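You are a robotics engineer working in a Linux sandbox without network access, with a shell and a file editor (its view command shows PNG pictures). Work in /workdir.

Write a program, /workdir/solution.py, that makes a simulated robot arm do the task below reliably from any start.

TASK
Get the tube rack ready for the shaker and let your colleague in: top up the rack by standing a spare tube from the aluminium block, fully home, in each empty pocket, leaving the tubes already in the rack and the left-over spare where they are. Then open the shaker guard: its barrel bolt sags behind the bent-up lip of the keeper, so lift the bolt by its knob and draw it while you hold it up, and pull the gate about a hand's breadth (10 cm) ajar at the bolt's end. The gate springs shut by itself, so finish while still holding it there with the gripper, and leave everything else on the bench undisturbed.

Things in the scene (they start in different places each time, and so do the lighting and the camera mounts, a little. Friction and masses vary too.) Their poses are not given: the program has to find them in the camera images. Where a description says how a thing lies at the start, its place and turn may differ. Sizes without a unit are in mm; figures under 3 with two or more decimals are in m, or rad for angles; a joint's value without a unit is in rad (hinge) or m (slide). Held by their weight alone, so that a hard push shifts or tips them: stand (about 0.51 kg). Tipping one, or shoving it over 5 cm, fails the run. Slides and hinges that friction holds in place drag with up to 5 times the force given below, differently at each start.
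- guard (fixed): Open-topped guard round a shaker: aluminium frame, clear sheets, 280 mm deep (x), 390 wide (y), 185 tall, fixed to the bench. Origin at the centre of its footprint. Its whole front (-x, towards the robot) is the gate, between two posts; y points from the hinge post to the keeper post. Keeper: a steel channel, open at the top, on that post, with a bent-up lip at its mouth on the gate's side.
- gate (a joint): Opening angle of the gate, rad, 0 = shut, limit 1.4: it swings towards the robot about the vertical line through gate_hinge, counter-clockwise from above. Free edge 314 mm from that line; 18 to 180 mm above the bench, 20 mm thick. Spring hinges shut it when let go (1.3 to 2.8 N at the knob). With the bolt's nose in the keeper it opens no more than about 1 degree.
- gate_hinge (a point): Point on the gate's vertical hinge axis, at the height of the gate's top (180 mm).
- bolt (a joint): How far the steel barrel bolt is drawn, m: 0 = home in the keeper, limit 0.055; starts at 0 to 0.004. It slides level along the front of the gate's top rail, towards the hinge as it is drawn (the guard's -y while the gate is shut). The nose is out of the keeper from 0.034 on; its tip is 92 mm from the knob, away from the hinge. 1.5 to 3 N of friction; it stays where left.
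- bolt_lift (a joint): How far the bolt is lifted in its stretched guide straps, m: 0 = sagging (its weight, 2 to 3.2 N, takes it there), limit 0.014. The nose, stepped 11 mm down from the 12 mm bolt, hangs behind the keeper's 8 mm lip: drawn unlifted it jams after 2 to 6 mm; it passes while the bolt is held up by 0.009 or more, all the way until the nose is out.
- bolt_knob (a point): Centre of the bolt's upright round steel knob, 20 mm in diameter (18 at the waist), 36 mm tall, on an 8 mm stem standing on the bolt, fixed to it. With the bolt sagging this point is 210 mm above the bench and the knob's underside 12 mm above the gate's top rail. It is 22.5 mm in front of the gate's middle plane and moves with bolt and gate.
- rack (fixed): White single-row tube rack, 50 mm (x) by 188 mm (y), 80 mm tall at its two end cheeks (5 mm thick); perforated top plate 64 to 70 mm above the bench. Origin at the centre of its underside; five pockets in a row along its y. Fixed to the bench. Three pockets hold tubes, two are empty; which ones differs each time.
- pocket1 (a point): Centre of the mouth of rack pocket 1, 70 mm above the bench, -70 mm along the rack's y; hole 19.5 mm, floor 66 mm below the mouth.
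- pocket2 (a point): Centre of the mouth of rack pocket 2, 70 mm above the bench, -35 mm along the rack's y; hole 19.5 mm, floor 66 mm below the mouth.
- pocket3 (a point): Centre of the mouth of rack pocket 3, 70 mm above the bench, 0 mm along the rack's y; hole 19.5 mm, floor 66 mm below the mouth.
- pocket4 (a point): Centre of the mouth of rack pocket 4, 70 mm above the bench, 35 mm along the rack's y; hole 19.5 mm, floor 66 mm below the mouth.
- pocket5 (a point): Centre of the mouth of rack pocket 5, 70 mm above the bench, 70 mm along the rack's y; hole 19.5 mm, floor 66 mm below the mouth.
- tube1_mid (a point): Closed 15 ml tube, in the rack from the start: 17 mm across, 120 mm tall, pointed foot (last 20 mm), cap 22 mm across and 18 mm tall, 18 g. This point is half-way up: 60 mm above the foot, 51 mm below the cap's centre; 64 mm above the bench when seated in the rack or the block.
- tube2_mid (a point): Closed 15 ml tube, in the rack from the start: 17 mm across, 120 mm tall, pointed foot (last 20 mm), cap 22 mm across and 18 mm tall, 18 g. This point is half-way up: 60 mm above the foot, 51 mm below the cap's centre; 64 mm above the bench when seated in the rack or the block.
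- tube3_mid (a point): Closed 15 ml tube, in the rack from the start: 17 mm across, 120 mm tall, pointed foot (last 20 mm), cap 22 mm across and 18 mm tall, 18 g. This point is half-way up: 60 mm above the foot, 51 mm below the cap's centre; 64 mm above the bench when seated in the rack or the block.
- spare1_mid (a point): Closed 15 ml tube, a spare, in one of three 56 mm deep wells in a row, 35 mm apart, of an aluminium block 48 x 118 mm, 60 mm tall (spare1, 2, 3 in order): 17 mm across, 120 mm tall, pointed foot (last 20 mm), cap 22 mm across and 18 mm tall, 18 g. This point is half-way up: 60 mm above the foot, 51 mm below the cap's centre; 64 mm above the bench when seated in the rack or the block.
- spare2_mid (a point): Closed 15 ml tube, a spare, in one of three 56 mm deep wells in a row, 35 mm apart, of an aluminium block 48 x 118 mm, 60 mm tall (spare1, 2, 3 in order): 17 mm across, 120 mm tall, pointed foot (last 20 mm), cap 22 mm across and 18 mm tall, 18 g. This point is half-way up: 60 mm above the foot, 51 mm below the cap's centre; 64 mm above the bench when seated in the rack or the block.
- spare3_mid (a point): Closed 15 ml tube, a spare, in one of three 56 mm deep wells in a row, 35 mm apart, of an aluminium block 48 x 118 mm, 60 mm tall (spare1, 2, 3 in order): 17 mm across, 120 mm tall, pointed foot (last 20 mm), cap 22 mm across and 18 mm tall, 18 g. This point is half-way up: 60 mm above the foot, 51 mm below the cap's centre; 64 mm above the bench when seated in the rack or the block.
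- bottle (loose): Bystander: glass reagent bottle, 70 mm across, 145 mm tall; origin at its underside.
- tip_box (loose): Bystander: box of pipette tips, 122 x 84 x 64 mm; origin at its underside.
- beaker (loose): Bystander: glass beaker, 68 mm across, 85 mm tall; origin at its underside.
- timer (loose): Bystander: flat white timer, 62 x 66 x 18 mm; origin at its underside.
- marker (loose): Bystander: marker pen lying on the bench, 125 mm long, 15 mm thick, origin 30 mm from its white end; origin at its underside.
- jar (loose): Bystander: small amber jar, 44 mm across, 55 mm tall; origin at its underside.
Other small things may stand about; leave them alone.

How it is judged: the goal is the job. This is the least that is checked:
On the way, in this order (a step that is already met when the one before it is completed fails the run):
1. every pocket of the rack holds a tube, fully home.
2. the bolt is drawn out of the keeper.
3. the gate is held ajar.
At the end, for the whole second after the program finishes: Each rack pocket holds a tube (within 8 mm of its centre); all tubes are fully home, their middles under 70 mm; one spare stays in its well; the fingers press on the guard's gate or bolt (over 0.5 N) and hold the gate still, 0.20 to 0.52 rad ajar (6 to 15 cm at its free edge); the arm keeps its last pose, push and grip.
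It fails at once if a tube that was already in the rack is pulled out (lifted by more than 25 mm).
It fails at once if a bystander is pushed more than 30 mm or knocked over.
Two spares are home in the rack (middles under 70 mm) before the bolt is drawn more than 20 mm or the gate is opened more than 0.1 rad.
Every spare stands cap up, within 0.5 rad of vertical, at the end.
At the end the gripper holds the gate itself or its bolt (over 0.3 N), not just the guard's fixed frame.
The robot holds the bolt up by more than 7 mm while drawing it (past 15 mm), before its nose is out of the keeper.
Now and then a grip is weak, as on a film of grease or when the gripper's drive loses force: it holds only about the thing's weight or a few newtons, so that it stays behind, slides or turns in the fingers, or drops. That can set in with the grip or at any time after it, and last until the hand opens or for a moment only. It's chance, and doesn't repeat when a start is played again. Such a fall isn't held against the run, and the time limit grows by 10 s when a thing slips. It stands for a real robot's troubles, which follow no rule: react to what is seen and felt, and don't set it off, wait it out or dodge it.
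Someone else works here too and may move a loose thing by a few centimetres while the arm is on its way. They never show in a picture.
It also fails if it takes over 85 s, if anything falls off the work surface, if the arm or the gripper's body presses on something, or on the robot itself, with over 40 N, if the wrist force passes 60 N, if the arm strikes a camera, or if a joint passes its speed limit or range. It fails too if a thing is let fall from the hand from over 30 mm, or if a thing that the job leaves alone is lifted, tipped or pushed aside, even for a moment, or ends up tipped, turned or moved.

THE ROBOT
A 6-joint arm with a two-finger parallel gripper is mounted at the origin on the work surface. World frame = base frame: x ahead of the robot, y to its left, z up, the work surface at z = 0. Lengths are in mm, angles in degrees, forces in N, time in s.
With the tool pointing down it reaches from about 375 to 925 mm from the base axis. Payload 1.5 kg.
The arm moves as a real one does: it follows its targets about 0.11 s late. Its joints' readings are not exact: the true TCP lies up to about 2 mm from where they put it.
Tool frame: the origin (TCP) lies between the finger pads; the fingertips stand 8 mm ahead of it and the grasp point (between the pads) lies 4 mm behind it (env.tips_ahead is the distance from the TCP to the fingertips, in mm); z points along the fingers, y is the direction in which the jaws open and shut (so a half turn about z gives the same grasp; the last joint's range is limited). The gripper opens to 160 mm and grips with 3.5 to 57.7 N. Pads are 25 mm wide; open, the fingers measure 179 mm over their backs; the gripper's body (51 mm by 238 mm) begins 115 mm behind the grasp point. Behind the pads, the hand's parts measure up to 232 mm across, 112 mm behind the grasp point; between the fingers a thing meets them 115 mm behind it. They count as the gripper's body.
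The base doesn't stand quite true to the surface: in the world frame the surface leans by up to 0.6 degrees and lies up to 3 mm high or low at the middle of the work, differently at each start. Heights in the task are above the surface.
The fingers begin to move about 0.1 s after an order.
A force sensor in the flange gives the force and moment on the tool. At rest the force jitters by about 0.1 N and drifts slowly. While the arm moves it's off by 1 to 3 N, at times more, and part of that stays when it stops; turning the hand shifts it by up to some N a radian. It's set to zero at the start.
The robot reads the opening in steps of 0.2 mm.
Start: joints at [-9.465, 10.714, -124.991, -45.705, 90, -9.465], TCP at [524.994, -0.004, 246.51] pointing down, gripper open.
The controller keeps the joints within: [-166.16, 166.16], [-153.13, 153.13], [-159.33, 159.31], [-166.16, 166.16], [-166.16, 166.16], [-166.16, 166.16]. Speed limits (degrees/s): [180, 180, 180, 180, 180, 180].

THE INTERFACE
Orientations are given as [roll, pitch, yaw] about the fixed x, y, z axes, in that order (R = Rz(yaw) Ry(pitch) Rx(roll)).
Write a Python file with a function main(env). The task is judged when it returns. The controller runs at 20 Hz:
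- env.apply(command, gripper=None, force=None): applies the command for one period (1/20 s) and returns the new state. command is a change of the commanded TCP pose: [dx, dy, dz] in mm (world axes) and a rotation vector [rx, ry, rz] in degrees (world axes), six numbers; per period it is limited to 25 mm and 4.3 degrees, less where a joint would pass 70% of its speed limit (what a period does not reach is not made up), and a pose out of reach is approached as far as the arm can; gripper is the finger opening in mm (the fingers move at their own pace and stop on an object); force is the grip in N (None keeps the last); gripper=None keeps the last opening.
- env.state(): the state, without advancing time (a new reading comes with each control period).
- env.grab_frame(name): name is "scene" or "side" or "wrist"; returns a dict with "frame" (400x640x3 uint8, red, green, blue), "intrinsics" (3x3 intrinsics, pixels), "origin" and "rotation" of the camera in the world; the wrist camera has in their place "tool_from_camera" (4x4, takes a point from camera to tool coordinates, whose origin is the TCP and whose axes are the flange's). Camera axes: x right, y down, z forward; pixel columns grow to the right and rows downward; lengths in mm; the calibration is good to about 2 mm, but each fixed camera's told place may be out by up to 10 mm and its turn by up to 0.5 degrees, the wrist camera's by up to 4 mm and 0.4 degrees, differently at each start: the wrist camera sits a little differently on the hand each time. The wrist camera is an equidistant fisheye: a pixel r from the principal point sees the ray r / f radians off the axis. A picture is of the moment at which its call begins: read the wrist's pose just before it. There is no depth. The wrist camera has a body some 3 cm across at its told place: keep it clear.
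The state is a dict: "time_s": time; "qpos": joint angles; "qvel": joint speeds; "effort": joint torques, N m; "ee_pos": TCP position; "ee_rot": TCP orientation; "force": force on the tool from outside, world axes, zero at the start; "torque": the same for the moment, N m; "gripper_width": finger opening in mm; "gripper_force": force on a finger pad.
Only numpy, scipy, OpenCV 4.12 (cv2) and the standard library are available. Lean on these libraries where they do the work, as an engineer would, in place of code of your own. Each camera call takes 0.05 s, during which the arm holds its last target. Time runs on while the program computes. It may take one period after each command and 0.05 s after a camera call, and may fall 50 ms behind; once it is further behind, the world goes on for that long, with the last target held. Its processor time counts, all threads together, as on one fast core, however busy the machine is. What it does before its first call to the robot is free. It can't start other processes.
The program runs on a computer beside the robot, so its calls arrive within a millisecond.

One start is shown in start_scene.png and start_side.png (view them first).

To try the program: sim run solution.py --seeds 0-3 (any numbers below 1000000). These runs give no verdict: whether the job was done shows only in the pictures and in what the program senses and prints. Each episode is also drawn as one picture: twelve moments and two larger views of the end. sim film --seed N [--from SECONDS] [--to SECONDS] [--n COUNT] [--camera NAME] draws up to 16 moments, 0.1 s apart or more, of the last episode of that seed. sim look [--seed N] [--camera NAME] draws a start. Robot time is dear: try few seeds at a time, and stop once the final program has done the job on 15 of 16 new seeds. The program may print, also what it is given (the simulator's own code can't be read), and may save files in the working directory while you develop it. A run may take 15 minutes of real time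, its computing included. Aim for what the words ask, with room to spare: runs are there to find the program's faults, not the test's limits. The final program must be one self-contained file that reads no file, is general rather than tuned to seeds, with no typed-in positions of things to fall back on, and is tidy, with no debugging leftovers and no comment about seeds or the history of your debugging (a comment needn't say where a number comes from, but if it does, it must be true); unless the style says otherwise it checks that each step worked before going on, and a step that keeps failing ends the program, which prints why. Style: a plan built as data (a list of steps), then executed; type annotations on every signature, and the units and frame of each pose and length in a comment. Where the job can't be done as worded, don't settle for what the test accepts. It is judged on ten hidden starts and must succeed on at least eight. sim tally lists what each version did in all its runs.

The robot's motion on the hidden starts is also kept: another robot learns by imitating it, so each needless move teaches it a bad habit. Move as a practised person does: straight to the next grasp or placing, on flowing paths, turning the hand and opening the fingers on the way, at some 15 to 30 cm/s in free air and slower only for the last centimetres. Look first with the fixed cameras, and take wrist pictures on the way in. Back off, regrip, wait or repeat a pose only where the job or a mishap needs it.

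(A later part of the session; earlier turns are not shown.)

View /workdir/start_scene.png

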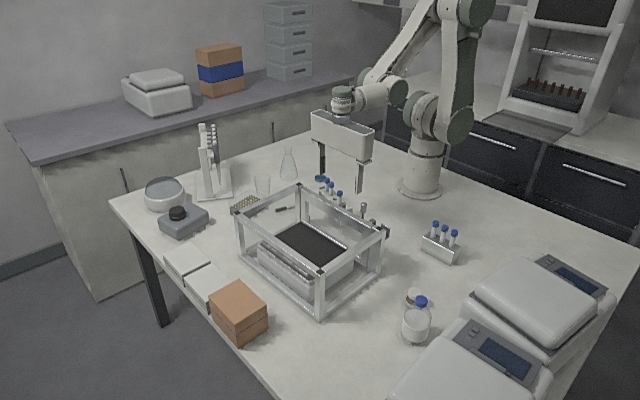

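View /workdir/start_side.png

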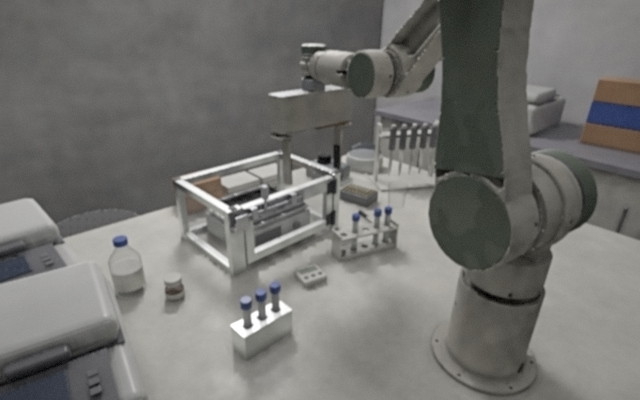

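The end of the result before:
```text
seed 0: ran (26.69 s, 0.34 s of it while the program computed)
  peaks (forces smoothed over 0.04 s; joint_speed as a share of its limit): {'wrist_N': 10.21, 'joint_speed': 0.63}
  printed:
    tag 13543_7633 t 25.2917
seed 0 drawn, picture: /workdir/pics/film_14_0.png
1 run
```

```bash
cd /workdir; cat d/run_13543_7633.txt
```

View /workdir/pics/film_14_0.png

```text
0.00 survey [745. 150.   0.  -4.] [338. 324.   0.  15.] [416.  -84.    0.    7.5]
0.00 fetch_spare
1.14 recognise (0, 1, 2) {3: -0.049137638211250306, 4: -0.1541634102165699, -1: 0.2724639761447907, -2: 0.4477584052085877} [(-0.2033010484278202, 2), (0.22332633793354037, 1), (0.7202223813533783, 0)]
2.29 above [362.59 292.49 187.36] [-0.3  -0.15  0.    0.33  0.  ] 1.90
2.49 above [366.41 294.3  170.19] [-0.2  -0.27  0.    0.02  0.  ] 2.10
2.69 above [366.26 294.21 145.69] [-0.33 -0.06  0.    0.02  0.  ] 2.30
2.89 above [365.32 293.48 122.18] [ 0.01 -0.22  0.    0.02  0.  ] 2.50
3.49 grip 21.58 [366.46 293.04 115.19] [366.43 292.91 124.  ] (([365.92, 292.6 , 124.  ]), 0.49514278769493103)
3.49 stand_in_pocket
4.19 carry [365.68 290.4  212.38] (([ 0.61, -0.32,  0.  ]), 0.4537586271762848) [ 434.67 -114.82   -0.15   10.87]
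4.44 carry [369.26 269.45 250.02] (([ 0.37,  0.01, -0.  ]), 0.4473179280757904) [ 434.67 -114.82   -0.15   10.87]
4.69 carry [376.14 225.74 250.78] (([0.21, 0.42, 0.  ]), 0.4643457233905792) [ 434.67 -114.82   -0.15   10.87]
4.94 carry [386.62 165.51 251.  ] (([ 0.15,  0.18, -0.  ]), 0.4929123818874359) [ 434.67 -114.82   -0.15   10.87]
5.19 carry [398.67  94.88 251.14] (([ 0.37,  0.33, -0.  ]), 0.4742046594619751) [ 434.91 -114.95    0.13   10.62]
5.44 carry [409.95  21.84 250.62] (([ 0.43,  0.16, -0.  ]), 0.4882938265800476) [ 435.76 -114.87    0.56   11.1 ]
5.69 carry [421.34 -45.66 250.55] (([0.04, 0.56, 0.  ]), 0.4791940152645111) [ 436.1  -114.89    0.62   11.32]
5.94 carry [ 431.41 -100.23  250.82] (([ 0.38,  0.02, -0.  ]), 0.4869461953639984) [ 436.29 -114.92    0.62   11.44]
6.29 carry [ 442.07 -144.29  250.88] (([ 0.51, -0.23,  0.  ]), 0.45824408531188965) [ 436.39 -115.03    0.45   11.53]
6.49 carry [ 444.92 -149.47  234.77] (([ 0.81, -0.28,  0.  ]), 0.44633620977401733) [ 436.47 -115.06    0.4    11.56]
6.89 push [-0.76  0.81 65.08] [ 0.66 -0.78 -4.4 ] [-0.3   0.44  0.41]
6.94 push [-0.65  0.57 62.01] [ 0.54 -0.55 -4.49] [-0.94  0.21 -0.31]
6.99 push [-0.03  0.3  59.71] [-0.07 -0.27 -5.68] [-0.4   0.2  -0.16]
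7.04 push [ 0.59  0.03 57.43] [-0.69 -0.   -7.17] [-0.62  0.04  0.61]
7.09 push [ 0.87 -0.22 54.47] [-0.97  0.24 -8.2 ] [-1.18  0.7   0.72]
7.14 push [ 0.91 -0.17 50.84] [-1.01  0.2  -8.72] [-0.72  0.85  1.16]
7.19 push [ 0.87 -0.21 46.85] [-0.97  0.23 -8.96] [-0.41  0.68  0.46]
7.24 push [ 0.82 -0.26 42.66] [-0.92  0.29 -9.01] [-0.22  0.41 -0.84]
7.29 push [ 0.78 -0.22 38.34] [-0.88  0.24 -8.88] [-1.45 -0.14 -0.48]
7.34 push [ 0.76 -0.21 34.01] [-0.86  0.23 -8.61] [-0.06 -0.39 -0.04]
7.39 push [ 0.75 -0.22 29.75] [-0.85  0.25 -8.22] [-0.89  0.42  0.9 ]
7.44 push [ 0.74 -0.21 25.6 ] [-0.84  0.24 -7.69] [-1.14  0.62 -0.67]
7.49 push [ 0.73 -0.21 21.64] [-0.83  0.24 -7.03] [-0.84  0.77  0.63]
7.54 push [ 0.72 -0.21 17.94] [-0.82  0.24 -6.26] [-0.49  1.12 -0.42]
7.59 push [ 0.7  -0.2  14.56] [-0.8   0.23 -5.42] [-0.6   0.33 -0.65]
7.64 push [ 0.63 -0.13 11.58] [-0.73  0.16 -4.72] [-0.56  0.27 -0.6 ]
7.69 push [ 0.57 -0.04  9.02] [-0.67  0.07 -4.17] [-0.61  0.74 -0.12]
7.74 push [ 0.51 -0.01  6.82] [-0.61  0.04 -3.64] [-0.58  0.75 -0.32]
7.79 push [0.44 0.03 4.9 ] [-0.54 -0.   -3.01] [-0.27  0.84 -0.4 ]
7.84 push [0.33 0.05 3.27] [-0.44 -0.03 -2.36] [-0.21  0.34  0.03]
7.89 push [0.24 0.01 1.98] [-0.35  0.01 -2.1 ] [-0.11  0.44  0.01]
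7.94 push [ 0.27 -0.02  1.03] [-0.37  0.05 -2.24] [-0.55  0.46 -0.1 ]
7.99 push [ 0.39 -0.11  0.2 ] [-0.49  0.13 -2.5 ] [-0.92 -0.24 -0.06]
8.04 push [ 0.41 -0.16 -0.76] [-0.52  0.19 -2.62] [-0.61  0.63  0.01]
8.09 push [ 0.35 -0.13 -1.86] [-0.46  0.16 -2.5 ] [-0.41  0.82  0.25]
8.14 push [ 0.27 -0.12 -2.98] [-0.38  0.15 -2.26] [-1.04  0.49  1.05]
8.19 push [ 0.44 -0.29 -3.82] [-0.54  0.32 -2.15] [-0.59  0.45  1.83]
8.24 push [ 0.43 -0.27 -4.74] [-0.53  0.3  -1.77] [-0.88  0.08  1.85]
8.29 push [ 0.3  -0.19 -5.61] [-0.4   0.21 -1.26] [-0.61  0.16  1.41]
8.34 push [ 0.21 -0.13 -6.24] [-0.31  0.16 -0.76] [-0.98 -0.09  2.34]
8.39 push [ 0.13 -0.08 -6.67] [-0.23  0.11 -0.33] [-0.93 -0.19  1.75]
8.59 fetch_spare
11.44 above [357.26 323.17 187.4 ] [-0.21 -0.03  0.   -0.55  0.  ] 11.05
11.64 above [358.61 328.01 172.4 ] [-0.24 -0.38  0.   -0.62  0.  ] 11.25
11.84 above [358.   327.88 146.68] [-0.61 -0.19  0.   -0.62  0.  ] 11.45
12.04 above [357.04 327.11 123.22] [-0.12 -0.01  0.   -0.62  0.  ] 11.65
12.49 grip 21.58 [356.44 326.35 115.28] [355.83 326.37 124.  ] (([355.88, 325.96, 124.  ]), 0.4603731632232666)
12.49 stand_in_pocket
13.19 carry [354.75 324.74 212.34] (([ 0.16,  0.18, -0.  ]), 0.49134358763694763) [ 436.62 -115.18    0.67   11.27]
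13.44 carry [357.91 306.91 250.77] (([ 0.16,  0.07, -0.  ]), 0.49323880672454834) [ 436.62 -115.18    0.67   11.27]
13.69 carry [364.89 267.89 251.1 ] (([ 0.39, -0.18, -0.  ]), 0.47553354501724243) [ 436.62 -115.18    0.67   11.27]
13.94 carry [375.34 213.75 251.42] (([ 0.29, -0.2 , -0.  ]), 0.4778182804584503) [ 436.62 -115.18    0.67   11.27]
14.19 carry [387.68 147.78 251.62] (([-0.06,  0.04,  0.  ]), 0.5177985429763794) [ 436.62 -115.18    0.67   11.27]
14.44 carry [401.2   75.49 251.71] (([ 0.35,  0.15, -0.  ]), 0.5049581527709961) [ 436.62 -115.2     0.74   11.27]
14.69 carry [413.4    3.11 251.03] (([0.25, 0.46, 0.  ]), 0.49770602583885193) [ 436.63 -115.2     0.74   11.23]
14.94 carry [425.82 -63.72 250.79] (([0.38, 0.46, 0.  ]), 0.4978197515010834) [ 436.64 -115.18    0.76   11.22]
15.19 carry [ 436.37 -119.5   250.72] (([ 0.5 ,  0.27, -0.  ]), 0.4545671045780182) [ 436.66 -115.18    0.75   11.24]
15.44 carry [ 444.92 -159.89  251.28] (([ 0.79, -0.19, -0.  ]), 0.47342634201049805) [ 436.68 -115.19    0.73   11.27]
15.69 carry [ 449.72 -180.98  250.73] (([ 0.59, -0.17,  0.  ]), 0.4773105978965759) [ 436.69 -115.19    0.72   11.29]
15.89 carry [ 452.04 -184.42  234.94] (([ 0.73, -0.28,  0.  ]), 0.47839608788490295) [ 436.7  -115.2     0.68   11.31]
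16.29 push [-0.65  0.68 65.04] [ 0.58 -0.68 -4.35] [-0.69 -0.28 -0.76]
16.34 push [-0.51  0.58 62.01] [ 0.43 -0.57 -4.48] [-1.01 -0.28 -0.15]
16.39 push [ 0.07  0.13 59.81] [-0.14 -0.13 -5.77] [-1.6  -0.66  0.19]
16.44 push [ 0.72 -0.1  57.57] [-0.81  0.1  -7.3 ] [-1.25 -0.15  0.44]
16.49 push [ 0.93 -0.38 54.61] [-1.02  0.37 -8.34] [-0.68  0.13  0.39]
16.54 push [ 0.86 -0.27 50.9 ] [-0.95  0.27 -8.77] [-1.07  0.55  0.37]
16.59 push [ 0.74 -0.2  46.85] [-0.83  0.2  -8.94] [-1.52  0.04 -0.19]
16.64 push [ 0.68 -0.25 42.65] [-0.78  0.25 -9.  ] [-1.38  0.78  0.68]
16.69 push [ 0.64 -0.24 38.35] [-0.74  0.24 -8.88] [-2.3   0.7   0.13]
16.74 push [ 0.62 -0.23 34.02] [-0.79  0.25 -8.61] [-1.16  0.55  0.25]
16.79 push [ 0.6  -0.22 29.76] [-0.77  0.24 -8.23] [-1.1  -0.04 -0.49]
16.84 push [ 0.56 -0.18 25.62] [-0.73  0.2  -7.7 ] [-0.38  0.33  0.41]
16.89 push [ 0.53 -0.15 21.66] [-0.69  0.17 -7.04] [-0.04 -0.48  0.3 ]
16.94 push [ 0.5  -0.15 17.97] [-0.67  0.17 -6.27] [-1.24 -0.5  -0.57]
16.99 push [ 0.45 -0.11 14.6 ] [-0.62  0.14 -5.46] [-0.75 -0.38  0.2 ]
17.04 push [ 0.37 -0.02 11.62] [-0.54  0.05 -4.76] [-1.18 -0.14  1.05]
17.09 push [0.31 0.01 9.07] [-0.48  0.01 -4.21] [-0.75  0.19  0.88]
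17.14 push [ 0.26 -0.03  6.86] [-0.43  0.06 -3.67] [-0.77  0.77  0.42]
17.19 push [ 0.21 -0.05  4.93] [-0.38  0.08 -3.04] [-0.76  0.1  -0.17]
17.24 push [ 0.15 -0.05  3.3 ] [-0.32  0.08 -2.39] [-0.92 -0.23  0.04]
17.29 push [ 0.09 -0.05  2.  ] [-0.26  0.08 -2.12] [-0.98 -0.32 -0.24]
17.34 push [ 0.13 -0.08  1.04] [-0.29  0.1  -2.25] [-0.86 -0.22 -0.22]
17.39 push [ 0.21 -0.14  0.18] [-0.38  0.16 -2.49] [-0.68 -0.44  0.23]
17.44 push [ 0.23 -0.18 -0.79] [-0.39  0.2  -2.58] [-1.39 -0.62 -0.19]
17.49 push [ 0.2  -0.16 -1.88] [-0.37  0.18 -2.48] [-1.12 -0.55 -0.38]
17.54 push [ 0.15 -0.12 -3.  ] [-0.32  0.14 -2.24] [-1.05  0.01 -0.4 ]
17.59 push [ 0.14 -0.15 -4.01] [-0.31  0.17 -1.95] [-1.42  0.43  0.21]
17.64 push [ 0.21 -0.28 -4.82] [-0.38  0.3  -1.7 ] [-1.01  0.01  0.4 ]
17.69 push [ 0.15 -0.21 -5.65] [-0.32  0.23 -1.22] [-1.51  0.3   0.56]
17.74 push [ 0.06 -0.14 -6.29] [-0.24  0.16 -0.71] [-1.78  0.34  0.97]
17.79 push [-0.   -0.09 -6.7 ] [-0.2   0.12 -0.3 ] [-1.33  0.44  0.94]
17.99 grip_knob
18.59 knob [ 449.3  -182.11  209.91] [762.09 155.02   5.56  -5.05] None
18.84 knob [ 456.55 -163.31  262.9 ] [762.09 155.02   5.56  -5.05] None
19.09 knob [ 469.76 -124.53  267.86] [762.09 155.02   5.56  -5.05] None
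19.34 knob [490.23 -70.23 267.71] [762.17 155.01   5.52  -5.03] None
19.59 knob [514.59  -5.13 267.52] [762.22 155.06   5.52  -5.02] None
19.84 knob [540.55  64.52 267.08] [762.29 155.15   5.46  -5.02] None
20.09 knob [565.69 131.98 266.46] [762.35 155.21   5.33  -5.04] None
20.34 knob [587.7  190.6  265.77] [762.35 155.21   5.33  -5.04] None
20.59 knob [604.59 234.87 265.05] [762.35 155.21   5.33  -5.04] 7.38
20.94 knob [618.59 266.3  265.86] [762.35 155.21   5.33  -5.04] 5.03
21.19 knob [619.65 267.86 245.86] [762.35 155.21   5.33  -5.04] 5.40
21.44 knob [619.48 267.83 220.8 ] [762.35 155.21   5.33  -5.04] 6.02
21.59 close 50.09 [ 0.48 -0.56 -0.81]
21.64 close 50.09 [ 0.58  0.44 -0.05]
21.69 close 45.54 [0.44 0.1  1.46]
21.74 close 37.42 [0.69 0.18 0.64]
21.79 close 27.92 [0.58 0.45 0.06]
21.84 close 19.40 [-7.92 -1.63  6.69]
21.89 close 19.60 [-8.17 -2.9   7.43]
21.89 draw_bolt
21.99 bolt [617.76 268.56 213.7 ] 19.60 [ 2.91 -6.37  4.94]
22.04 bolt [617.61 268.55 213.72] 19.60 [ 2.24 -5.71  3.59]
22.09 bolt [617.3  268.54 213.77] 19.60 [ 1.28 -3.31  0.2 ]
22.14 bolt [616.72 268.52 213.99] 19.60 [-0.25 -0.31 -2.95]
22.19 bolt [616.43 268.51 215.26] 19.60 [-1.   -0.02 -3.57]
22.24 bolt [616.54 268.49 217.59] 19.60 [-0.13 -1.74 -2.38]
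22.29 bolt [616.77 268.48 220.27] 19.60 [ 0.26 -2.16 -2.47]
22.34 bolt [616.96 268.47 222.77] 19.60 [ 0.55 -2.85 -2.39]
22.39 bolt [617.13 268.46 224.77] 19.60 [ 0.83 -4.04 -2.2 ]
22.49 bolt [617.29 268.46 226.34] 19.60 [ 1.28 -4.27 -2.15]
22.54 bolt [617.27 268.46 226.25] 19.60 [ 1.37 -3.8  -2.12]
22.59 bolt [617.22 268.46 226.2 ] 19.60 [ 1.06 -3.76 -2.22]
22.64 bolt [617.16 268.44 226.35] 19.60 [ 0.05 -3.84 -2.69]
22.69 bolt [617.07 268.43 226.76] 19.60 [-2.91 -3.45 -2.53]
22.74 bolt [616.93 268.29 227.31] 19.60 [-6.54 -3.26 -2.01]
22.79 bolt [616.77 266.39 227.63] 19.60 [-6.63 -3.26 -2.24]
22.84 bolt [616.57 263.54 227.62] 19.60 [-6.38 -3.03 -1.71]
22.89 bolt [616.29 260.51 227.6 ] 19.60 [-7.   -2.72 -1.92]
22.94 bolt [616.01 257.31 227.59] 19.60 [-6.6  -3.52 -1.65]
22.99 bolt [615.74 253.86 227.6 ] 19.60 [-5.91 -4.02 -2.05]
23.04 bolt [615.46 250.34 227.61] 19.60 [-5.31 -3.47 -1.84]
23.09 bolt [615.18 246.84 227.64] 19.60 [-5.61 -3.38 -1.96]
23.14 bolt [614.9  243.43 227.67] 19.60 [-6.23 -3.08 -2.22]
23.19 bolt [614.64 240.19 227.71] 19.60 [-5.99 -4.41 -2.39]
23.24 bolt [614.39 237.21 227.72] 19.60 [-5.51 -3.54 -1.79]
23.29 bolt [614.17 234.54 227.7 ] 19.60 [-6.08 -2.8  -2.19]
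23.34 bolt [613.97 232.27 227.7 ] 19.60 [-5.72 -2.29 -2.53]
23.39 bolt [613.81 230.48 227.68] 19.60 [-5.54 -2.86 -2.73]
23.44 bolt [613.71 229.19 227.68] 19.60 [-5.87 -2.92 -2.61]
23.44 pull_gate
23.54 pull [613.63 228.2  227.67] 19.60 [-2.08  6.05 -2.28]
23.59 pull [613.6  228.19 227.67] 19.60 [-1.26  5.84 -2.53]
23.64 pull [613.48 228.11 227.68] 19.60 [-0.89  5.88 -3.46]
23.69 pull [613.17 227.71 227.7 ] 19.60 [ 0.41  5.38 -4.55]
23.74 pull [612.51 227.14 227.7 ] 19.60 [ 2.91  5.53 -5.72]
23.79 pull [611.13 226.9  227.7 ] 19.60 [ 2.97  5.87 -5.22]
23.84 pull [609.28 226.72 227.71] 19.60 [ 3.19  5.73 -5.32]
23.89 pull [607.04 226.43 227.7 ] 19.60 [ 2.77  5.38 -5.91]
23.94 pull [604.37 226.29 227.71] 19.60 [ 3.74  5.55 -5.42]
23.99 pull [601.36 226.07 227.71] 19.60 [ 2.48  4.92 -5.88]
24.04 pull [598.07 225.8  227.71] 19.60 [ 2.13  5.56 -6.31]
24.09 pull [594.54 225.45 227.7 ] 19.60 [ 2.43  4.93 -6.14]
24.14 pull [590.82 225.02 227.7 ] 19.60 [ 2.71  5.   -5.62]
24.19 pull [586.95 224.5  227.7 ] 19.60 [ 2.34  4.28 -6.06]
24.24 pull [582.99 223.9  227.71] 19.60 [ 3.95  4.21 -5.99]
24.29 pull [578.98 223.22 227.71] 19.60 [ 2.8   3.56 -6.66]
24.34 pull [574.98 222.45 227.71] 19.60 [ 2.72  3.01 -5.74]
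24.39 pull [571.04 221.62 227.69] 19.60 [ 1.71  3.93 -6.92]
24.44 pull [567.22 220.75 227.7 ] 19.60 [ 1.62  2.73 -6.75]
24.49 pull [563.55 219.85 227.7 ] 19.60 [ 2.27  3.1  -7.39]
24.54 pull [560.08 218.94 227.69] 19.60 [ 2.58  3.07 -6.8 ]
24.59 pull [556.86 218.03 227.69] 19.60 [ 3.17  3.3  -6.4 ]
24.64 pull [553.92 217.16 227.69] 19.60 [ 2.44  3.07 -7.35]
24.69 pull [551.3  216.36 227.68] 19.60 [ 2.17  2.75 -7.32]
24.74 pull [549.04 215.62 227.67] 19.60 [ 1.98  1.15 -7.05]
24.79 pull [547.17 215.01 227.66] 19.60 [ 2.46  1.13 -6.58]
24.84 pull [545.7  214.5  227.65] 19.60 [ 4.19  0.82 -6.67]
24.89 pull [544.64 214.13 227.64] 19.60 [ 3.14  0.65 -6.61]
```

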